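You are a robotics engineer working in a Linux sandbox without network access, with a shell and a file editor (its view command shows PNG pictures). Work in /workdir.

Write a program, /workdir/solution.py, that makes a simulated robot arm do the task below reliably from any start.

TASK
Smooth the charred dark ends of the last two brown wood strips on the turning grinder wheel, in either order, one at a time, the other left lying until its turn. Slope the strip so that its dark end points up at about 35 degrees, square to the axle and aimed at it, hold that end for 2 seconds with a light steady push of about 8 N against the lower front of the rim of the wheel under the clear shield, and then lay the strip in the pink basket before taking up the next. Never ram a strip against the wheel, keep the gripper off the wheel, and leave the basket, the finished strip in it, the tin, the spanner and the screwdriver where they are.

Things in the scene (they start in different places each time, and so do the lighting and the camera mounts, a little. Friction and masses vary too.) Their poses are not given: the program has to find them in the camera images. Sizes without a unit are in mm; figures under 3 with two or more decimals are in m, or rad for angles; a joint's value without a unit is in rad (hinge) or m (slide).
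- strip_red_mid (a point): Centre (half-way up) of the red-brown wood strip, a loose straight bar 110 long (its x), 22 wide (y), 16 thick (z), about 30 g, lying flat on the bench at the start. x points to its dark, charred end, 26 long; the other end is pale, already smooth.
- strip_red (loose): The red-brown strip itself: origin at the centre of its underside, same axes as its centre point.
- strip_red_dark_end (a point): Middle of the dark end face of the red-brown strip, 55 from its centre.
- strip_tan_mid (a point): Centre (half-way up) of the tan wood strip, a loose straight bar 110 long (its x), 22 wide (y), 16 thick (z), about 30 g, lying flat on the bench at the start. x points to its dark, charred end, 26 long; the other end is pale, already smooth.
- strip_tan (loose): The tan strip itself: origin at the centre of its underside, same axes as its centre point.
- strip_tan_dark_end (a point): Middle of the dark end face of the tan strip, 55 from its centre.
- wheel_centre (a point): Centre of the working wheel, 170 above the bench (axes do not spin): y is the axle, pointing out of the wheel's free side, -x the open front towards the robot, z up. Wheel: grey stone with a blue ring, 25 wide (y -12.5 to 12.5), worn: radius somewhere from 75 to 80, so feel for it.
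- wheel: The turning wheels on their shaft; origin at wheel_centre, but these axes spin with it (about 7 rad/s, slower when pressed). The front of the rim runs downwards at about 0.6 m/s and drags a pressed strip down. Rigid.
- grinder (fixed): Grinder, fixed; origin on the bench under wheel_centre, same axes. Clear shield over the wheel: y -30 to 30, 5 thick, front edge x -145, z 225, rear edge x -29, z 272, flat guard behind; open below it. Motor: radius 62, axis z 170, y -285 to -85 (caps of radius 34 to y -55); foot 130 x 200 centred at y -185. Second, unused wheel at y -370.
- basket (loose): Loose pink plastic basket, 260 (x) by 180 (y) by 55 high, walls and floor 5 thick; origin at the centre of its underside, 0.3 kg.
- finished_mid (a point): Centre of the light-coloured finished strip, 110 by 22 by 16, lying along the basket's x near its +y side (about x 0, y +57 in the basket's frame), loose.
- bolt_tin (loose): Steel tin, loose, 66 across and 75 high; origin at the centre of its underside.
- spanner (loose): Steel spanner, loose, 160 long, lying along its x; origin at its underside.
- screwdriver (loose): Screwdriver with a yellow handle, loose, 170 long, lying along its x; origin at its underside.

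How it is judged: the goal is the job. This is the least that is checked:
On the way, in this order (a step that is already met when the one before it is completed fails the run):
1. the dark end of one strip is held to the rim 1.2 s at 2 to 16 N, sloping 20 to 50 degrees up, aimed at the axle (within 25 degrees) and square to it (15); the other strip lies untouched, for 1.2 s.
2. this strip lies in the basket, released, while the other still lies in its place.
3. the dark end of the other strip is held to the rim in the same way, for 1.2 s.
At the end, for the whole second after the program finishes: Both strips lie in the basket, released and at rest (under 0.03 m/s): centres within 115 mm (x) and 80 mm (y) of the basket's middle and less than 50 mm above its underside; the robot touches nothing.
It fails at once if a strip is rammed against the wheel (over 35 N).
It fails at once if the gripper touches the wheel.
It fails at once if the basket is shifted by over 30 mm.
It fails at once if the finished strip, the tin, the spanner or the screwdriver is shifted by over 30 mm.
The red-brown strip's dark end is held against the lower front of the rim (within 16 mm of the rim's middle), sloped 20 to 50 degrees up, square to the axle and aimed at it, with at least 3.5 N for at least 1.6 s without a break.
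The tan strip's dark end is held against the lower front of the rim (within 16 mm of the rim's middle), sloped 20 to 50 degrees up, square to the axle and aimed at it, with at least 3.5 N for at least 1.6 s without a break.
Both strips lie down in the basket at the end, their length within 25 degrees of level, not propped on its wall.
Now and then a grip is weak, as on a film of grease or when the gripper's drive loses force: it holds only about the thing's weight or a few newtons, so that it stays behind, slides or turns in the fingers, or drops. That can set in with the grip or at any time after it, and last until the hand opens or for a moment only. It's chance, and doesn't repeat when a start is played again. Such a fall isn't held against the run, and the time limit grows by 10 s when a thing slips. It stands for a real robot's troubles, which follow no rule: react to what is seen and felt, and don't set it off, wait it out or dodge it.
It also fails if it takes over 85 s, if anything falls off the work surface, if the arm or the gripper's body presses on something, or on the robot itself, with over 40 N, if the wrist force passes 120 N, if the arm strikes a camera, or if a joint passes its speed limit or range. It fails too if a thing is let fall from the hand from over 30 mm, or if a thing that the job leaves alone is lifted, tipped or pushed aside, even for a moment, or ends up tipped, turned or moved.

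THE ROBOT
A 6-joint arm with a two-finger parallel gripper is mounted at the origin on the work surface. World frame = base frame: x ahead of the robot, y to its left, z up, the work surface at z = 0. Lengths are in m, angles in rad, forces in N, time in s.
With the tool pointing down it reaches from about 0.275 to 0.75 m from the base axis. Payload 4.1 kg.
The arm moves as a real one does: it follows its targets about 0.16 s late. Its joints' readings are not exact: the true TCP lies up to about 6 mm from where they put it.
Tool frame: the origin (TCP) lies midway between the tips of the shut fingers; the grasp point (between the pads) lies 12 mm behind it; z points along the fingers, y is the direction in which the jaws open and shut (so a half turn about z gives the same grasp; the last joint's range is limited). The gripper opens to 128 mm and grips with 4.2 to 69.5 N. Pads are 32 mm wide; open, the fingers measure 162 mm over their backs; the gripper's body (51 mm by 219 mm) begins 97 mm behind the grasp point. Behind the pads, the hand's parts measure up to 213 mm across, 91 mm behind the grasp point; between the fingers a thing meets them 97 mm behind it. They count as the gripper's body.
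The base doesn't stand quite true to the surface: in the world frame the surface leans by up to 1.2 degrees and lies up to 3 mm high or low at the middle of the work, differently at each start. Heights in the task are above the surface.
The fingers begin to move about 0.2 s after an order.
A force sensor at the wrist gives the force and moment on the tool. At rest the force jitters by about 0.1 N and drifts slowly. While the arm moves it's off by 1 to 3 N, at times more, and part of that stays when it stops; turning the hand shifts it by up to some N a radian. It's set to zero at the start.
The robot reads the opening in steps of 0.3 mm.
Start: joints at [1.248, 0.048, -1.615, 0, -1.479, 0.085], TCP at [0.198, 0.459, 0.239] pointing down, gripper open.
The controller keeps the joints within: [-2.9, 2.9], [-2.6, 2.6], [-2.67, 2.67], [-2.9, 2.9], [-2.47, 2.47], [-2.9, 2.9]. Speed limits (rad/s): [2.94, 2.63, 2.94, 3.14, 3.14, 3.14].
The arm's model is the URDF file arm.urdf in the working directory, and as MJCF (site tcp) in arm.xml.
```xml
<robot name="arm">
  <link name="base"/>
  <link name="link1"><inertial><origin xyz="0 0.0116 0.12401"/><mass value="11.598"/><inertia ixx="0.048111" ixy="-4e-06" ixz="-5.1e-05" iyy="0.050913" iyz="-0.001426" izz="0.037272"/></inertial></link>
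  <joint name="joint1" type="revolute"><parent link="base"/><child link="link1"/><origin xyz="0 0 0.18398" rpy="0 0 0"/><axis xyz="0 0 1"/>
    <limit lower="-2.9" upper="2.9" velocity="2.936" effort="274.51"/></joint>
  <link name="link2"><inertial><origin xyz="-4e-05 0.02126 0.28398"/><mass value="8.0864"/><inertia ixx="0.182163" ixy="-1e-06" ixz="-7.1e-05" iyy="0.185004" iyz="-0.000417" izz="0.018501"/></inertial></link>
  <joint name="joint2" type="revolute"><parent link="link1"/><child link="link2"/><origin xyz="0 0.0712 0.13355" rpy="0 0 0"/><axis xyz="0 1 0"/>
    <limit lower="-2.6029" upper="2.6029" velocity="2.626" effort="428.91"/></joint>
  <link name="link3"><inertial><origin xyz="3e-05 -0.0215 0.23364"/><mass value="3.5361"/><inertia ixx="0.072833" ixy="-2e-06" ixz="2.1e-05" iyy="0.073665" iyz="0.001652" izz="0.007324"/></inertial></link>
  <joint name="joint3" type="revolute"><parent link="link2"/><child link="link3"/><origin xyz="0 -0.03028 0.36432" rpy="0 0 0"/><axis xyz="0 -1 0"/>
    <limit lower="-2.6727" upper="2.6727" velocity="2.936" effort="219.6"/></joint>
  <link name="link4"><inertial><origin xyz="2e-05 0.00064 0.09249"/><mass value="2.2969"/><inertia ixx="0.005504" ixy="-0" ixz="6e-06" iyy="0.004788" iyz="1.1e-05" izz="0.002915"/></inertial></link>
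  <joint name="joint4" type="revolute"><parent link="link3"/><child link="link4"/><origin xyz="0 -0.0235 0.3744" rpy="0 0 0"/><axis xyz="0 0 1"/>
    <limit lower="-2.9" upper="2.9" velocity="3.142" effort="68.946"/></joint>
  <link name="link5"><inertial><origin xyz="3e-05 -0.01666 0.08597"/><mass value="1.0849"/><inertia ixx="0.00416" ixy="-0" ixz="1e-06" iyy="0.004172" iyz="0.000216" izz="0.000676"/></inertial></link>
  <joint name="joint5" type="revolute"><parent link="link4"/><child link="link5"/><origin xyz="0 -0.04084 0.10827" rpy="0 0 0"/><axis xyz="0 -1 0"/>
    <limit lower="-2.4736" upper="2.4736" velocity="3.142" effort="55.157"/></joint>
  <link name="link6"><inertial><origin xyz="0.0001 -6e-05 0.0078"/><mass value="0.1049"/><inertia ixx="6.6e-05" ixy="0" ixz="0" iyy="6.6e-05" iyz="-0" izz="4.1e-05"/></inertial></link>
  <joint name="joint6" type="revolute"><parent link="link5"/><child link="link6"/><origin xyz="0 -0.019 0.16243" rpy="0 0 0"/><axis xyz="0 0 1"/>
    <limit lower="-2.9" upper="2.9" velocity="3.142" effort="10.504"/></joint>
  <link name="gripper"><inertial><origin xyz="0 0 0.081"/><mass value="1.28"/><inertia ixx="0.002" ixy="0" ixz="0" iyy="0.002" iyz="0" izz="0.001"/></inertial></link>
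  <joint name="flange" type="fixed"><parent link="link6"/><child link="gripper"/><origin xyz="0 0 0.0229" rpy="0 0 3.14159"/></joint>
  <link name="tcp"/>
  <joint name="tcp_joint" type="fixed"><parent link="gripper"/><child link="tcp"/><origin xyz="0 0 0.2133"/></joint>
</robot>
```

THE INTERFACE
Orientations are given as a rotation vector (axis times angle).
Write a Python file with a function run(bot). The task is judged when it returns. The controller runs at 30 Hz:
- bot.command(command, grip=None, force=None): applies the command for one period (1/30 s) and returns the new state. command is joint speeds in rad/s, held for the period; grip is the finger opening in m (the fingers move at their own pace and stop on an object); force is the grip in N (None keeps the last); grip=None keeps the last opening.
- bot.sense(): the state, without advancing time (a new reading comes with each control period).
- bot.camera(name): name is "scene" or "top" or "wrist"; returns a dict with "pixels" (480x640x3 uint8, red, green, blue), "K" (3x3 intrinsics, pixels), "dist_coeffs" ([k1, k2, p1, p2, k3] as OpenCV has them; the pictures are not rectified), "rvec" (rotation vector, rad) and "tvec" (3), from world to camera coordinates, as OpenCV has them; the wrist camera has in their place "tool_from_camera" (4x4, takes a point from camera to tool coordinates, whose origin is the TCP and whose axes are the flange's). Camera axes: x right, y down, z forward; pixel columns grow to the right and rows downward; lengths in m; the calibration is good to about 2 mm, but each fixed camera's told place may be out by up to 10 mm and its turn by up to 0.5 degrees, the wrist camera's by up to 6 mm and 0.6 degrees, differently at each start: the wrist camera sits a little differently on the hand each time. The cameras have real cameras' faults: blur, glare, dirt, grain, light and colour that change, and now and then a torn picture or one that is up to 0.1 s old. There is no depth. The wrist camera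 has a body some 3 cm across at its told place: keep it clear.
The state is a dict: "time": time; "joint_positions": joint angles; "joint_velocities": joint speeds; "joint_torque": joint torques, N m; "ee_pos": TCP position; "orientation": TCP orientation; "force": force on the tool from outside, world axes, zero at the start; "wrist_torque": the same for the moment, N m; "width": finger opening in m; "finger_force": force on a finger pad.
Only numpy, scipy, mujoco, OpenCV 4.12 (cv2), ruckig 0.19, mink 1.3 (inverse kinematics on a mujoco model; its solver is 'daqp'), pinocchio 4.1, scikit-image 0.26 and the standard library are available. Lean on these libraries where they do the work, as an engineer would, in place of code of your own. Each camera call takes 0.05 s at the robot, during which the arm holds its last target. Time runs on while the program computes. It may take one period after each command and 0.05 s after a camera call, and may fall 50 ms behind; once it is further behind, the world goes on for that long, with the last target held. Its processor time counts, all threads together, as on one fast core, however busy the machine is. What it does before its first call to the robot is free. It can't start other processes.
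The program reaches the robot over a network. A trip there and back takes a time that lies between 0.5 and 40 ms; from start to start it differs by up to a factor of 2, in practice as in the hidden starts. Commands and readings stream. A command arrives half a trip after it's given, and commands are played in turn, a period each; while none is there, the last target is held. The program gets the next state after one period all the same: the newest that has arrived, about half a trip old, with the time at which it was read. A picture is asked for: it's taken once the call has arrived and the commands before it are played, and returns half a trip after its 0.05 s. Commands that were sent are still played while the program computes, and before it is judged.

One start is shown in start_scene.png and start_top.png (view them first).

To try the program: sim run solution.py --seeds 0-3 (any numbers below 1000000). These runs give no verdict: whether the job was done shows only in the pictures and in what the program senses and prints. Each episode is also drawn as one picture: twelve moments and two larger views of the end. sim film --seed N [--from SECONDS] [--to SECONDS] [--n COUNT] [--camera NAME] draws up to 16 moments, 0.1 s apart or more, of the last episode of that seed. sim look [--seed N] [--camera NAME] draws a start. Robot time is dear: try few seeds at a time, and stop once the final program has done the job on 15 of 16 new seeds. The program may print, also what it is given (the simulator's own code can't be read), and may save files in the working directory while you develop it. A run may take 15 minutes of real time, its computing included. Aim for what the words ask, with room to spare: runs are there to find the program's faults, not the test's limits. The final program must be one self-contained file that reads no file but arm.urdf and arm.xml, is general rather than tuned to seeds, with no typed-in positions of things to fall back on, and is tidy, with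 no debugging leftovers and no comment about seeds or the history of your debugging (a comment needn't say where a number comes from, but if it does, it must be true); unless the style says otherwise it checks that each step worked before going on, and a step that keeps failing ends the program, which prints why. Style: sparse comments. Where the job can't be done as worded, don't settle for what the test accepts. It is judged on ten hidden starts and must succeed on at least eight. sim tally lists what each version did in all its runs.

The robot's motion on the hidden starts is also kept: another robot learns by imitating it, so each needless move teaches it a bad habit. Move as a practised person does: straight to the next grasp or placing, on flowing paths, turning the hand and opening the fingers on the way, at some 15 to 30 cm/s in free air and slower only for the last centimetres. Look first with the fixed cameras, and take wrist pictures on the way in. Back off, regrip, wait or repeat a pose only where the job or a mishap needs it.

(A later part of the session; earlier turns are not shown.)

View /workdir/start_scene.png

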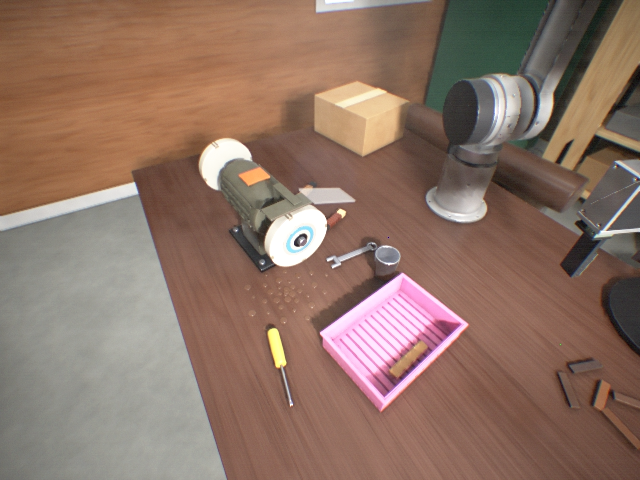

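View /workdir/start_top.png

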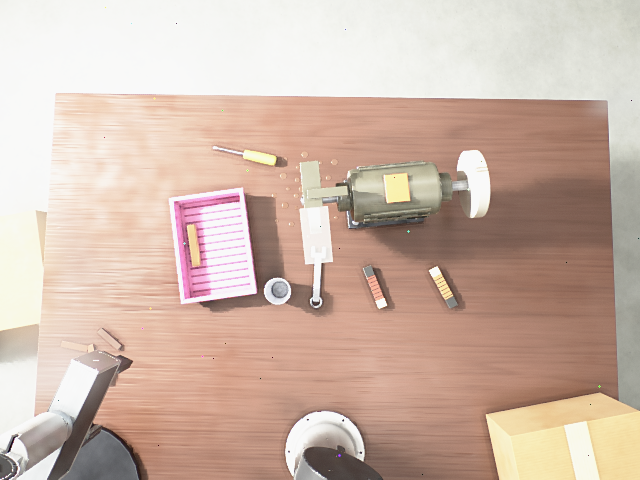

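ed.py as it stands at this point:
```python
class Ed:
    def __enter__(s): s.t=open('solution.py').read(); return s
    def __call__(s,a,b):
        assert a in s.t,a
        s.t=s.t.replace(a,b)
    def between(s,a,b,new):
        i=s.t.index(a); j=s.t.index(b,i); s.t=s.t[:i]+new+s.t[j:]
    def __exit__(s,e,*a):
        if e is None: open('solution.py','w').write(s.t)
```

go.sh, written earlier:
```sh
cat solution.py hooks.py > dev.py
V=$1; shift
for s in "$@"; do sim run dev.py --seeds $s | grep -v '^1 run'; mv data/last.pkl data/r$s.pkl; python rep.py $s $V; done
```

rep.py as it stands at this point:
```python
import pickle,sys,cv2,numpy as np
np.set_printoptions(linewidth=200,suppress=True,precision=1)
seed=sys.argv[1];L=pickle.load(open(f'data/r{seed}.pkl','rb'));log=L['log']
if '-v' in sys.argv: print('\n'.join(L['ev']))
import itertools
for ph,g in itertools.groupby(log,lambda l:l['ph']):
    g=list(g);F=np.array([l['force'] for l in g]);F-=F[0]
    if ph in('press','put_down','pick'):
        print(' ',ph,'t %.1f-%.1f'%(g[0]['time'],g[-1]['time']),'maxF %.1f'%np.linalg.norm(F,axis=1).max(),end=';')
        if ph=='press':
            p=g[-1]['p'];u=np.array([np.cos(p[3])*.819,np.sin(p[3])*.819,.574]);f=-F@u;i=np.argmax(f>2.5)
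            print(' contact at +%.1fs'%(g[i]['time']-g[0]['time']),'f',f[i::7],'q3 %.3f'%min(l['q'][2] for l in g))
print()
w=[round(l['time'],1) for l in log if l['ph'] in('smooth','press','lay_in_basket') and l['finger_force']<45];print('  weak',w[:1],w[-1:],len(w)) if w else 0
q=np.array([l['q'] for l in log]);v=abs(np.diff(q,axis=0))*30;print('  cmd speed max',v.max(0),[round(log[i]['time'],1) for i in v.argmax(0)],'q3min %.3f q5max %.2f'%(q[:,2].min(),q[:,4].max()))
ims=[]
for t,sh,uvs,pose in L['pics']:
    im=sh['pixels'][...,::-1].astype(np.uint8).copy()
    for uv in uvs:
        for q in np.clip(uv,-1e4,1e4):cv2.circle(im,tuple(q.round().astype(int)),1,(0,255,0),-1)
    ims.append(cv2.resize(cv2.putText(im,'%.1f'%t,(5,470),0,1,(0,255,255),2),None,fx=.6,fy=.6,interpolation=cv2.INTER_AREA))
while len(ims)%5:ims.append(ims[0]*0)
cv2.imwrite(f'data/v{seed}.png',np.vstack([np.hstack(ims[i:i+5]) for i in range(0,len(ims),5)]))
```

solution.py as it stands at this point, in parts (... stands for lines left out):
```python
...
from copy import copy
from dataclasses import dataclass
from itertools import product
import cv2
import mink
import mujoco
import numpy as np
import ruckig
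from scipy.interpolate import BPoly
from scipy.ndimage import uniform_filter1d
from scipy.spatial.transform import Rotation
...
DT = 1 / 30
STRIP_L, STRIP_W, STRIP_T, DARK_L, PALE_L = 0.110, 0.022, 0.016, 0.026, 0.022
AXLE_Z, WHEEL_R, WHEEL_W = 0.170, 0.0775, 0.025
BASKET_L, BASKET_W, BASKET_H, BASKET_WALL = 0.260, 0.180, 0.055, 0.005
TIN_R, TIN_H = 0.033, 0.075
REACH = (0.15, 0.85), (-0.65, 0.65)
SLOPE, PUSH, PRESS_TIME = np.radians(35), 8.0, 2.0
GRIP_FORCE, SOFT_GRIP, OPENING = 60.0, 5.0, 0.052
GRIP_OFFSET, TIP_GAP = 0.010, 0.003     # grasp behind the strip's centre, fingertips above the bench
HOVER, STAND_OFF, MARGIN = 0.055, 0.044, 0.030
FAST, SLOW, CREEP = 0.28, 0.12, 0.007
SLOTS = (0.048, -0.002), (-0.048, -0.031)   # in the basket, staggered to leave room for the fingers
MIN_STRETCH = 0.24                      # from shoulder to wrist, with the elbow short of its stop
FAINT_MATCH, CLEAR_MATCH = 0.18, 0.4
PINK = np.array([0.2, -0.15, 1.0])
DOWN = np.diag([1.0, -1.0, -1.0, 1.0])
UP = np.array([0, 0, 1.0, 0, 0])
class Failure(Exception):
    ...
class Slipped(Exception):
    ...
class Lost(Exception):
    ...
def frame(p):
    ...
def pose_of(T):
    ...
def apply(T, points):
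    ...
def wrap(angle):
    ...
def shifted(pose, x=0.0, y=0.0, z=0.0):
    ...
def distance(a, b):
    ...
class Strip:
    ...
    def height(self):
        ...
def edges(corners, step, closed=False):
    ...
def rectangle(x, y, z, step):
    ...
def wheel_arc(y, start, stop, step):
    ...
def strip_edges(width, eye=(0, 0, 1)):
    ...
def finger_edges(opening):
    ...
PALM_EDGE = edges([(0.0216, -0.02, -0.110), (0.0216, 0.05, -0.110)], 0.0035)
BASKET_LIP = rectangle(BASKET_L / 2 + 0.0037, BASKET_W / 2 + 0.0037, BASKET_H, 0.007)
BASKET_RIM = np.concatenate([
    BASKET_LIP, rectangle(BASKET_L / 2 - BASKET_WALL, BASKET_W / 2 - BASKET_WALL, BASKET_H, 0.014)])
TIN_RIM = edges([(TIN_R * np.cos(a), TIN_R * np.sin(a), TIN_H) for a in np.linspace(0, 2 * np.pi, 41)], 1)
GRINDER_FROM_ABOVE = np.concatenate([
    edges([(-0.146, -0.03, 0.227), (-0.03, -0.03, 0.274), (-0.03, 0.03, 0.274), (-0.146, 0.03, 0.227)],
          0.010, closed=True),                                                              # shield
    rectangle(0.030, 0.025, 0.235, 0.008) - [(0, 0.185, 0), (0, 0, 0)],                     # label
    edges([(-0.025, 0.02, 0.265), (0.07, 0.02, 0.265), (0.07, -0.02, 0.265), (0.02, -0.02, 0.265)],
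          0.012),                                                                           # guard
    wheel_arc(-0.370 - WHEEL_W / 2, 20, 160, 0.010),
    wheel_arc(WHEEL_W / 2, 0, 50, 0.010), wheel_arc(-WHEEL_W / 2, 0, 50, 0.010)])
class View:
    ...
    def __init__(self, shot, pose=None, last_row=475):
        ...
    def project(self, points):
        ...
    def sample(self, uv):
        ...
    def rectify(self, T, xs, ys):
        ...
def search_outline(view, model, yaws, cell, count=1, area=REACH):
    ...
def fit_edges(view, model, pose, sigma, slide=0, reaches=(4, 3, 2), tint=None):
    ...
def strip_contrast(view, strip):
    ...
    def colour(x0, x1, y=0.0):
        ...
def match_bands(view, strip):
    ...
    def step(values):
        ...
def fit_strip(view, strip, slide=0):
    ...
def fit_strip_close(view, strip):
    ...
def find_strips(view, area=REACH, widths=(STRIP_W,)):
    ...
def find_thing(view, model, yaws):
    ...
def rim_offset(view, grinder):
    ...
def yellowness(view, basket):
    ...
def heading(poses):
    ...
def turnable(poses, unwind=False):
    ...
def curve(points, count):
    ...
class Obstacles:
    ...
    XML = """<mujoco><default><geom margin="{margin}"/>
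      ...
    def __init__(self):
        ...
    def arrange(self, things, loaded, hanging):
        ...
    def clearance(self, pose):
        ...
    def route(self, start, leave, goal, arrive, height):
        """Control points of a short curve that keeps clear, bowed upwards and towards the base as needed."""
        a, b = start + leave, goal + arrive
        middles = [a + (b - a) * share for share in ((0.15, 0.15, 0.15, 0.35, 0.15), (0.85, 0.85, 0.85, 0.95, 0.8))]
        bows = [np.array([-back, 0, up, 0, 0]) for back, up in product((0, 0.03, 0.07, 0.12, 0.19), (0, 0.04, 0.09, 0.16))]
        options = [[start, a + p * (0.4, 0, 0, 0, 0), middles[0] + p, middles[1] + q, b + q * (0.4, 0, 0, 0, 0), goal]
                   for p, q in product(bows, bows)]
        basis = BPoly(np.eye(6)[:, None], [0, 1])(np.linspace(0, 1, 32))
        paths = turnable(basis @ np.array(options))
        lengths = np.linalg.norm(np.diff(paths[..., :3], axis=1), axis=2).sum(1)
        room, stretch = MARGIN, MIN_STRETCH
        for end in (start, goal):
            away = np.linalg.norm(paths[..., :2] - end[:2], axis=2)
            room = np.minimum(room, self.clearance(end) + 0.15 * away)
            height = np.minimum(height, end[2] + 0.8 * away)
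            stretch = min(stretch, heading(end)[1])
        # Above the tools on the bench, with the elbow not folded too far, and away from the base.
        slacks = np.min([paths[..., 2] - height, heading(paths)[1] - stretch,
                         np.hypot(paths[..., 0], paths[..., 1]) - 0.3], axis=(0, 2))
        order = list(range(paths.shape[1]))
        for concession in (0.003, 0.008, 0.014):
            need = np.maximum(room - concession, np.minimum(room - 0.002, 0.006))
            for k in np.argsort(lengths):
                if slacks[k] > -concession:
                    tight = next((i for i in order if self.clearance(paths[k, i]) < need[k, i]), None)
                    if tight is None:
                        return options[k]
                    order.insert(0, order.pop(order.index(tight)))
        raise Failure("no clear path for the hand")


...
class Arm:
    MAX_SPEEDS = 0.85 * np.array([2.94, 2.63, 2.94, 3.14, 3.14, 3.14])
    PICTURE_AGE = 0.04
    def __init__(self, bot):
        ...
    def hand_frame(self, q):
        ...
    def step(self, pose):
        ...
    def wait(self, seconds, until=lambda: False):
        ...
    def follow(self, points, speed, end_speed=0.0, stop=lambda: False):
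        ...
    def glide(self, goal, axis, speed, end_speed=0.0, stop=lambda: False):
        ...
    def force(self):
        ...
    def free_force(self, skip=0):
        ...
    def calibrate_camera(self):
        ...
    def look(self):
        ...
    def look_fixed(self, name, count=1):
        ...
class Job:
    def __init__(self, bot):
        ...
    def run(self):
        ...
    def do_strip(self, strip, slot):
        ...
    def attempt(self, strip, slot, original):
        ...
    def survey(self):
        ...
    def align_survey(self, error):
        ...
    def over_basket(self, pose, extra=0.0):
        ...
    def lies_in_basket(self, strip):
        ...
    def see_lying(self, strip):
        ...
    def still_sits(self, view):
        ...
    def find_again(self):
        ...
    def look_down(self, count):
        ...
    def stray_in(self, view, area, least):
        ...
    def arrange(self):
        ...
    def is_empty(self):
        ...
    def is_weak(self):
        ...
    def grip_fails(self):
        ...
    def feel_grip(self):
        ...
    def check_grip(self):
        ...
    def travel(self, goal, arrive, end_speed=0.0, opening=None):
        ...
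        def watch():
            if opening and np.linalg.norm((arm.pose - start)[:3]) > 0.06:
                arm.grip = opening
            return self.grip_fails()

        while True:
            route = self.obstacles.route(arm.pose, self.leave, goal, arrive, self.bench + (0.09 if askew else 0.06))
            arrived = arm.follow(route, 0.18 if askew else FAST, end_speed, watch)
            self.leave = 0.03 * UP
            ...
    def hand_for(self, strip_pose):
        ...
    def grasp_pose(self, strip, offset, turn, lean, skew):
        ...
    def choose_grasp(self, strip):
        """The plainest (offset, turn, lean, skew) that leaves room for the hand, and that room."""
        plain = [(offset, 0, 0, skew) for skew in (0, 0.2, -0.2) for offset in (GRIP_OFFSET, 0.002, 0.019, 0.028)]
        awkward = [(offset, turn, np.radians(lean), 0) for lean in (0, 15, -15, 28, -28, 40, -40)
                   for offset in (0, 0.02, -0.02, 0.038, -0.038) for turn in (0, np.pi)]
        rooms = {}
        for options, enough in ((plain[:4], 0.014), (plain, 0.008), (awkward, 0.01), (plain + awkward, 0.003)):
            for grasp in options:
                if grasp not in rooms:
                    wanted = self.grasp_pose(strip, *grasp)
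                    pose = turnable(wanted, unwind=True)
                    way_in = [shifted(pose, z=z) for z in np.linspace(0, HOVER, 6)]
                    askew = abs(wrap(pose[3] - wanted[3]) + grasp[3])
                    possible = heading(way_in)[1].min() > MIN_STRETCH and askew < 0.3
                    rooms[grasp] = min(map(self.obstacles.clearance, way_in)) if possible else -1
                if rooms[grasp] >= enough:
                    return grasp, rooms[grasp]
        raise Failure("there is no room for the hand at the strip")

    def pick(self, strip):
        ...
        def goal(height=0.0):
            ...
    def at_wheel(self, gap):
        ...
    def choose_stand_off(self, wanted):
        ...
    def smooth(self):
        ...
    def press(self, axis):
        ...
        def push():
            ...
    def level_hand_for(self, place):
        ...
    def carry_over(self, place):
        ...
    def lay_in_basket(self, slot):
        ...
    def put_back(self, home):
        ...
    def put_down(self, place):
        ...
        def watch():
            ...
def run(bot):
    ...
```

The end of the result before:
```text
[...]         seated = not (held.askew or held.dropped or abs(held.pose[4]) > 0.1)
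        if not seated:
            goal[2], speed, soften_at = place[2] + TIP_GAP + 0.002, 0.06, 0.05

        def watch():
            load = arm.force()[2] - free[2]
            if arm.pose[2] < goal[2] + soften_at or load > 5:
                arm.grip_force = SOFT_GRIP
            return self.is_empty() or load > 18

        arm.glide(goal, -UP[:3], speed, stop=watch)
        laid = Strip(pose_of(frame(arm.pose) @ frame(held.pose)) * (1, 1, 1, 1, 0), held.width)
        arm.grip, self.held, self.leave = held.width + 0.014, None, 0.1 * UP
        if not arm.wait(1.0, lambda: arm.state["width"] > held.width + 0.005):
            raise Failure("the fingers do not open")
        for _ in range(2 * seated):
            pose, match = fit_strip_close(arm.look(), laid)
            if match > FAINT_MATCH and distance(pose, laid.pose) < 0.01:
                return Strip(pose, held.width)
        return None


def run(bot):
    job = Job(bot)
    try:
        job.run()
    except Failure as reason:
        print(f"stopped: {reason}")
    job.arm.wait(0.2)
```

```bash
cd /workdir; python - <<'E'
from ed import Ed
with Ed() as r:
    r("for concession in (0.003, 0.008, 0.014):","for concession in (0.003, 0.008, 0.014, 0.025):")
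    r("self.leave = 0.03 * UP","self.leave = 0.01 * UP")
    r("                    askew = abs(","                    misfit = abs(");r("and askew < 0.3","and misfit < 0.3")
s=open('rep.py').read()
s=s.replace("import itertools","""if '-s' in sys.argv:
    import re
    for e in L['ev']:
        if 'EXC' in e or 'found' in e: print(e)
    g=lambda k,rx:[re.search(rx,e).group(1) for e in L['ev'] if k in e]
    print('  lying',g('see_lying','match (.*)'),'sits',g('still_sits','match (.*)'),[' '.join(x.split()[0:3:2]) for x in g('still_sits',r'd \\[(.*?)\\]')],'rim',g(' rim','rim (.*)'),'felt',g('pressed','pressed (.*)'),'basket',g('fit <gen','hits (.*)'),'floor',g('floor','mm (.*)'),g('choose','grasp (.*)'))
import itertools""")
open('rep.py','w').write(s)
E
bash go.sh -s 20 21 22 23 24 25 2>&1 | grep -v 'drawn\|printed\|is smoothed'
```

```text
seed 20: ran (47.04 s, 0.59 s of it while the program computed)
  peaks (forces smoothed over 0.04 s; joint_speed as a share of its limit): {'wrist_N': 12.97, 'joint_speed': 0.6}
    the grip is weak: putting the strip down
10.68 EXC press Slipped('the grip is weak')
11.04 EXC smooth Slipped('the grip is weak')
16.23 found Strip(pose=array([ 0.4302, -0.1558,  0.0112,  0.87  ,  0.    ]), width=0.022, dropped=False, askew=False, score=np.float64(0.7752901653196388))
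  lying ['0.85', '0.84', '0.84', '0.84', '0.88', '0.88'] sits ['0.86', '0.85', '0.77', '0.75', '0.91', '0.92'] ['-0.1 0.4', '0.1 -0.7', '2.8 0.', '2.7 -0.4', '0.5 0.4', '0.5 -0.4'] rim ['-2.7', '-0.3', '0.3'] felt ['True felt -0.7', 'True felt -1.0'] basket ['1.00', '0.68', '1.00'] floor ['0.6', '-0.4'] ['((0.01, 0, 0, 0), np.float64(0.03))', '((0.01, 0, 0, 0), np.float64(0.03))', '((0.01, 0, 0, 0), np.float64(0.03))']
  pick t 0.8-5.1 maxF 18.8;  press t 6.8-10.7 maxF 8.4; contact at +2.2s f [3.  6.4 7.9 8.1 8.2 8.2 8.1 8.3] q3 -2.550
  put_down t 13.2-15.0 maxF 2.9;  pick t 16.5-17.7 maxF 1.1;  press t 19.4-23.9 maxF 8.6; contact at +2.2s f [3.  6.2 8.3 8.4 8.4 8.5 8.5 8.4 8.4 8.5] q3 -2.546
  put_down t 27.1-28.4 maxF 12.0;  pick t 28.6-33.6 maxF 9.4;  press t 37.3-41.3 maxF 8.2; contact at +1.7s f [2.8 6.  7.8 8.  8.1 8.1 8.1 8.2 8.2 8.2] q3 -2.546
  put_down t 43.4-44.6 maxF 2.9;
  weak [10.6] [26.2] 7
  cmd speed max [0.8 0.9 0.8 0.9 1.  2. ] [2.5, 25.7, 25.6, 36.1, 41.9, 35.9] q3min -2.618 q5max -0.44
seed 21: ran (44.78 s, 0.59 s of it while the program computed)
  peaks (forces smoothed over 0.04 s; joint_speed as a share of its limit): {'wrist_N': 9.46, 'joint_speed': 0.52}
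    the strip gives way at the rim: putting the strip down
25.72 EXC press Slipped('the strip gives way at the rim')
26.05 EXC smooth Slipped('the strip gives way at the rim')
31.80 found Strip(pose=array([ 0.4661, -0.2801,  0.0157,  0.3114, -0.    ]), width=0.022, dropped=False, askew=False, score=np.float64(0.6932739430247747))
Traceback (most recent call last):
  File "/workdir/rep.py", line 10, in <module>
    print('  lying',g('see_lying','match (.*)'),'sits',g('still_sits','match (.*)'),[' '.join(x.split()[0:3:2]) for x in g('still_sits',r'd \[(.*?)\]')],'rim',g(' rim','rim (.*)'),'felt',g('pressed','pressed (.*)'),'basket',g('fit <gen','hits (.*)'),'floor',g('floor','mm (.*)'),g('choose','grasp (.*)'))
                                                                                                                                                               ~^^^^^^^^^^^^^^^^^^^
  File "/workdir/rep.py", line 9, in <lambda>
    g=lambda k,rx:[re.search(rx,e).group(1) for e in L['ev'] if k in e]
                   ^^^^^^^^^^^^^^^^^^^^^
AttributeError: 'NoneType' object has no attribute 'group'
seed 22: ran (30.65 s, 0.41 s of it while the program computed)
  peaks (forces smoothed over 0.04 s; joint_speed as a share of its limit): {'wrist_N': 8.53, 'joint_speed': 0.5}
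  lying ['0.86', '0.83', '0.86', '0.87'] sits ['0.79', '0.83', '0.90', '0.90'] ['0.2 1.1', '-0.5 -1.8', '0.9 -0.7', '0.9 -0.7'] rim ['1.4', '-0.1'] felt ['True felt 0.9', 'True felt 1.8'] basket ['0.96', '0.70', '0.99'] floor ['-0.5', '1.4'] ['((0.019, 0, 0, 0), np.float64(0.01607752024127516))', '((0.01, 0, 0, 0), np.float64(0.03))']
  pick t 0.8-4.9 maxF 2.1;  press t 6.5-10.5 maxF 8.4; contact at +1.8s f [2.8 6.9 7.9 8.1 8.2 8.1 8.2 8.2 8.3 8.2] q3 -2.472
  put_down t 12.9-14.1 maxF 11.3;  pick t 14.3-18.9 maxF 3.6;  press t 21.2-24.8 maxF 9.0; contact at +1.4s f [3.  7.9 8.4 8.6 8.7 8.7 8.7 8.8 8.8 8.8] q3 -2.474
  put_down t 27.0-28.2 maxF 11.4;
  cmd speed max [0.9 0.9 0.9 1.  1.  1.7] [25.6, 12.4, 12.4, 25.4, 20.7, 20.6] q3min -2.478 q5max -0.50
seed 23: ran (31.97 s, 0.44 s of it while the program computed)
  peaks (forces smoothed over 0.04 s; joint_speed as a share of its limit): {'wrist_N': 8.38, 'joint_speed': 0.64}
  lying ['0.74', '0.78', '0.70', '0.68'] sits ['0.85', '0.79', '0.83', '0.87'] ['1.4 0.', '0.8 -1.4', '-1.4 0.', '-1.6 -0.4'] rim ['2.5', '0.3'] felt ['True felt 2.1', 'True felt 0.6'] basket ['0.87', '0.65', '0.87'] floor ['-0.4', '-1.5'] ['((0.01, 0, 0, 0), np.float64(0.024479245556810053))', '((0.01, 0, 0, 0), np.float64(0.03))']
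  pick t 0.8-5.0 maxF 6.4;  press t 8.0-12.2 maxF 8.7; contact at +1.8s f [3.  6.2 8.1 8.3 8.4 8.5 8.5 8.5 8.6 8.5 8.7] q3 -2.587
  put_down t 14.4-15.6 maxF 10.0;  pick t 15.8-20.1 maxF 4.2;  press t 22.2-26.3 maxF 7.7; contact at +1.8s f [2.5 5.1 7.2 7.2 7.4 7.5 7.5 7.6 7.5 7.6] q3 -2.588
  put_down t 28.3-29.5 maxF 2.6;
  cmd speed max [0.8 1.  1.  1.1 1.1 2.1] [2.5, 13.8, 13.8, 7.1, 27.0, 7.0] q3min -2.592 q5max -0.39
seed 24: ran (34.73 s, 0.4 s of it while the program computed)
  peaks (forces smoothed over 0.04 s; joint_speed as a share of its limit): {'wrist_N': 8.49, 'joint_speed': 0.63}
  lying ['0.37', '0.45', '0.37', '0.44'] sits ['0.62', '0.82', '0.63', '0.83'] ['0.2 -1.1', '-0.4 -2.6', '-2.2 -2.6', '-3.1 -5.7'] rim ['3.8', '0.5'] felt ['True felt -4.7', 'True felt -6.4'] basket ['0.84', '0.90', '0.81'] floor ['-1.6', '-4.7'] ['((0.01, 0, 0, 0), np.float64(0.016337977883754837))', '((0.01, 0, 0, 0), np.float64(0.03))']
  pick t 0.8-5.8 maxF 4.7;  press t 9.0-14.0 maxF 8.4; contact at +2.8s f [3.  6.2 7.6 8.  8.1 8.  8.1 8.2 8.2 8.2] q3 -2.540
  put_down t 16.4-17.5 maxF 2.5;  pick t 17.7-22.1 maxF 2.4;  press t 24.0-28.8 maxF 8.4; contact at +2.5s f [3.  6.4 7.6 7.8 7.9 8.  8.1 8.1 8.2 8.3] q3 -2.546
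  put_down t 31.1-32.3 maxF 2.3;
  cmd speed max [1.  0.9 1.  1.1 0.9 2.1] [14.8, 15.8, 15.8, 8.1, 14.7, 7.7] q3min -2.637 q5max -0.46
seed 25: ran (33.95 s, 0.45 s of it while the program computed)
  peaks (forces smoothed over 0.04 s; joint_speed as a share of its limit): {'wrist_N': 8.49, 'joint_speed': 0.63}
  lying ['0.83', '0.84', '0.84', '0.84'] sits ['0.75', '0.83', '0.79', '0.86'] ['0.8 0.', '0.8 0.', '-1.1 -0.7', '-0.6 0.'] rim ['-0.5', '0.2'] felt ['True felt 2.8', 'True felt 0.4'] basket ['0.94', '0.67', '0.74'] floor ['0.3', '1.0'] ['((0.01, 0, 0, 0), np.float64(0.03))', '((0.01, 0, 0, 0), np.float64(0.03))']
  pick t 0.8-5.6 maxF 2.6;  press t 9.7-13.8 maxF 8.5; contact at +1.7s f [3.  5.6 8.  8.2 8.1 8.2 8.2 8.2 8.2 8.2 8.1] q3 -2.541
  put_down t 16.2-17.4 maxF 2.4;  pick t 17.6-22.0 maxF 1.8;  press t 23.9-28.1 maxF 8.4; contact at +1.9s f [2.7 6.  7.7 8.1 8.2 8.2 8.1 8.3 8.3 8.2] q3 -2.540
  put_down t 30.3-31.5 maxF 10.3;
  cmd speed max [0.7 1.  1.  1.  1.  2.1] [3.0, 15.6, 15.7, 7.6, 28.8, 7.3] q3min -2.565 q5max -0.46
```

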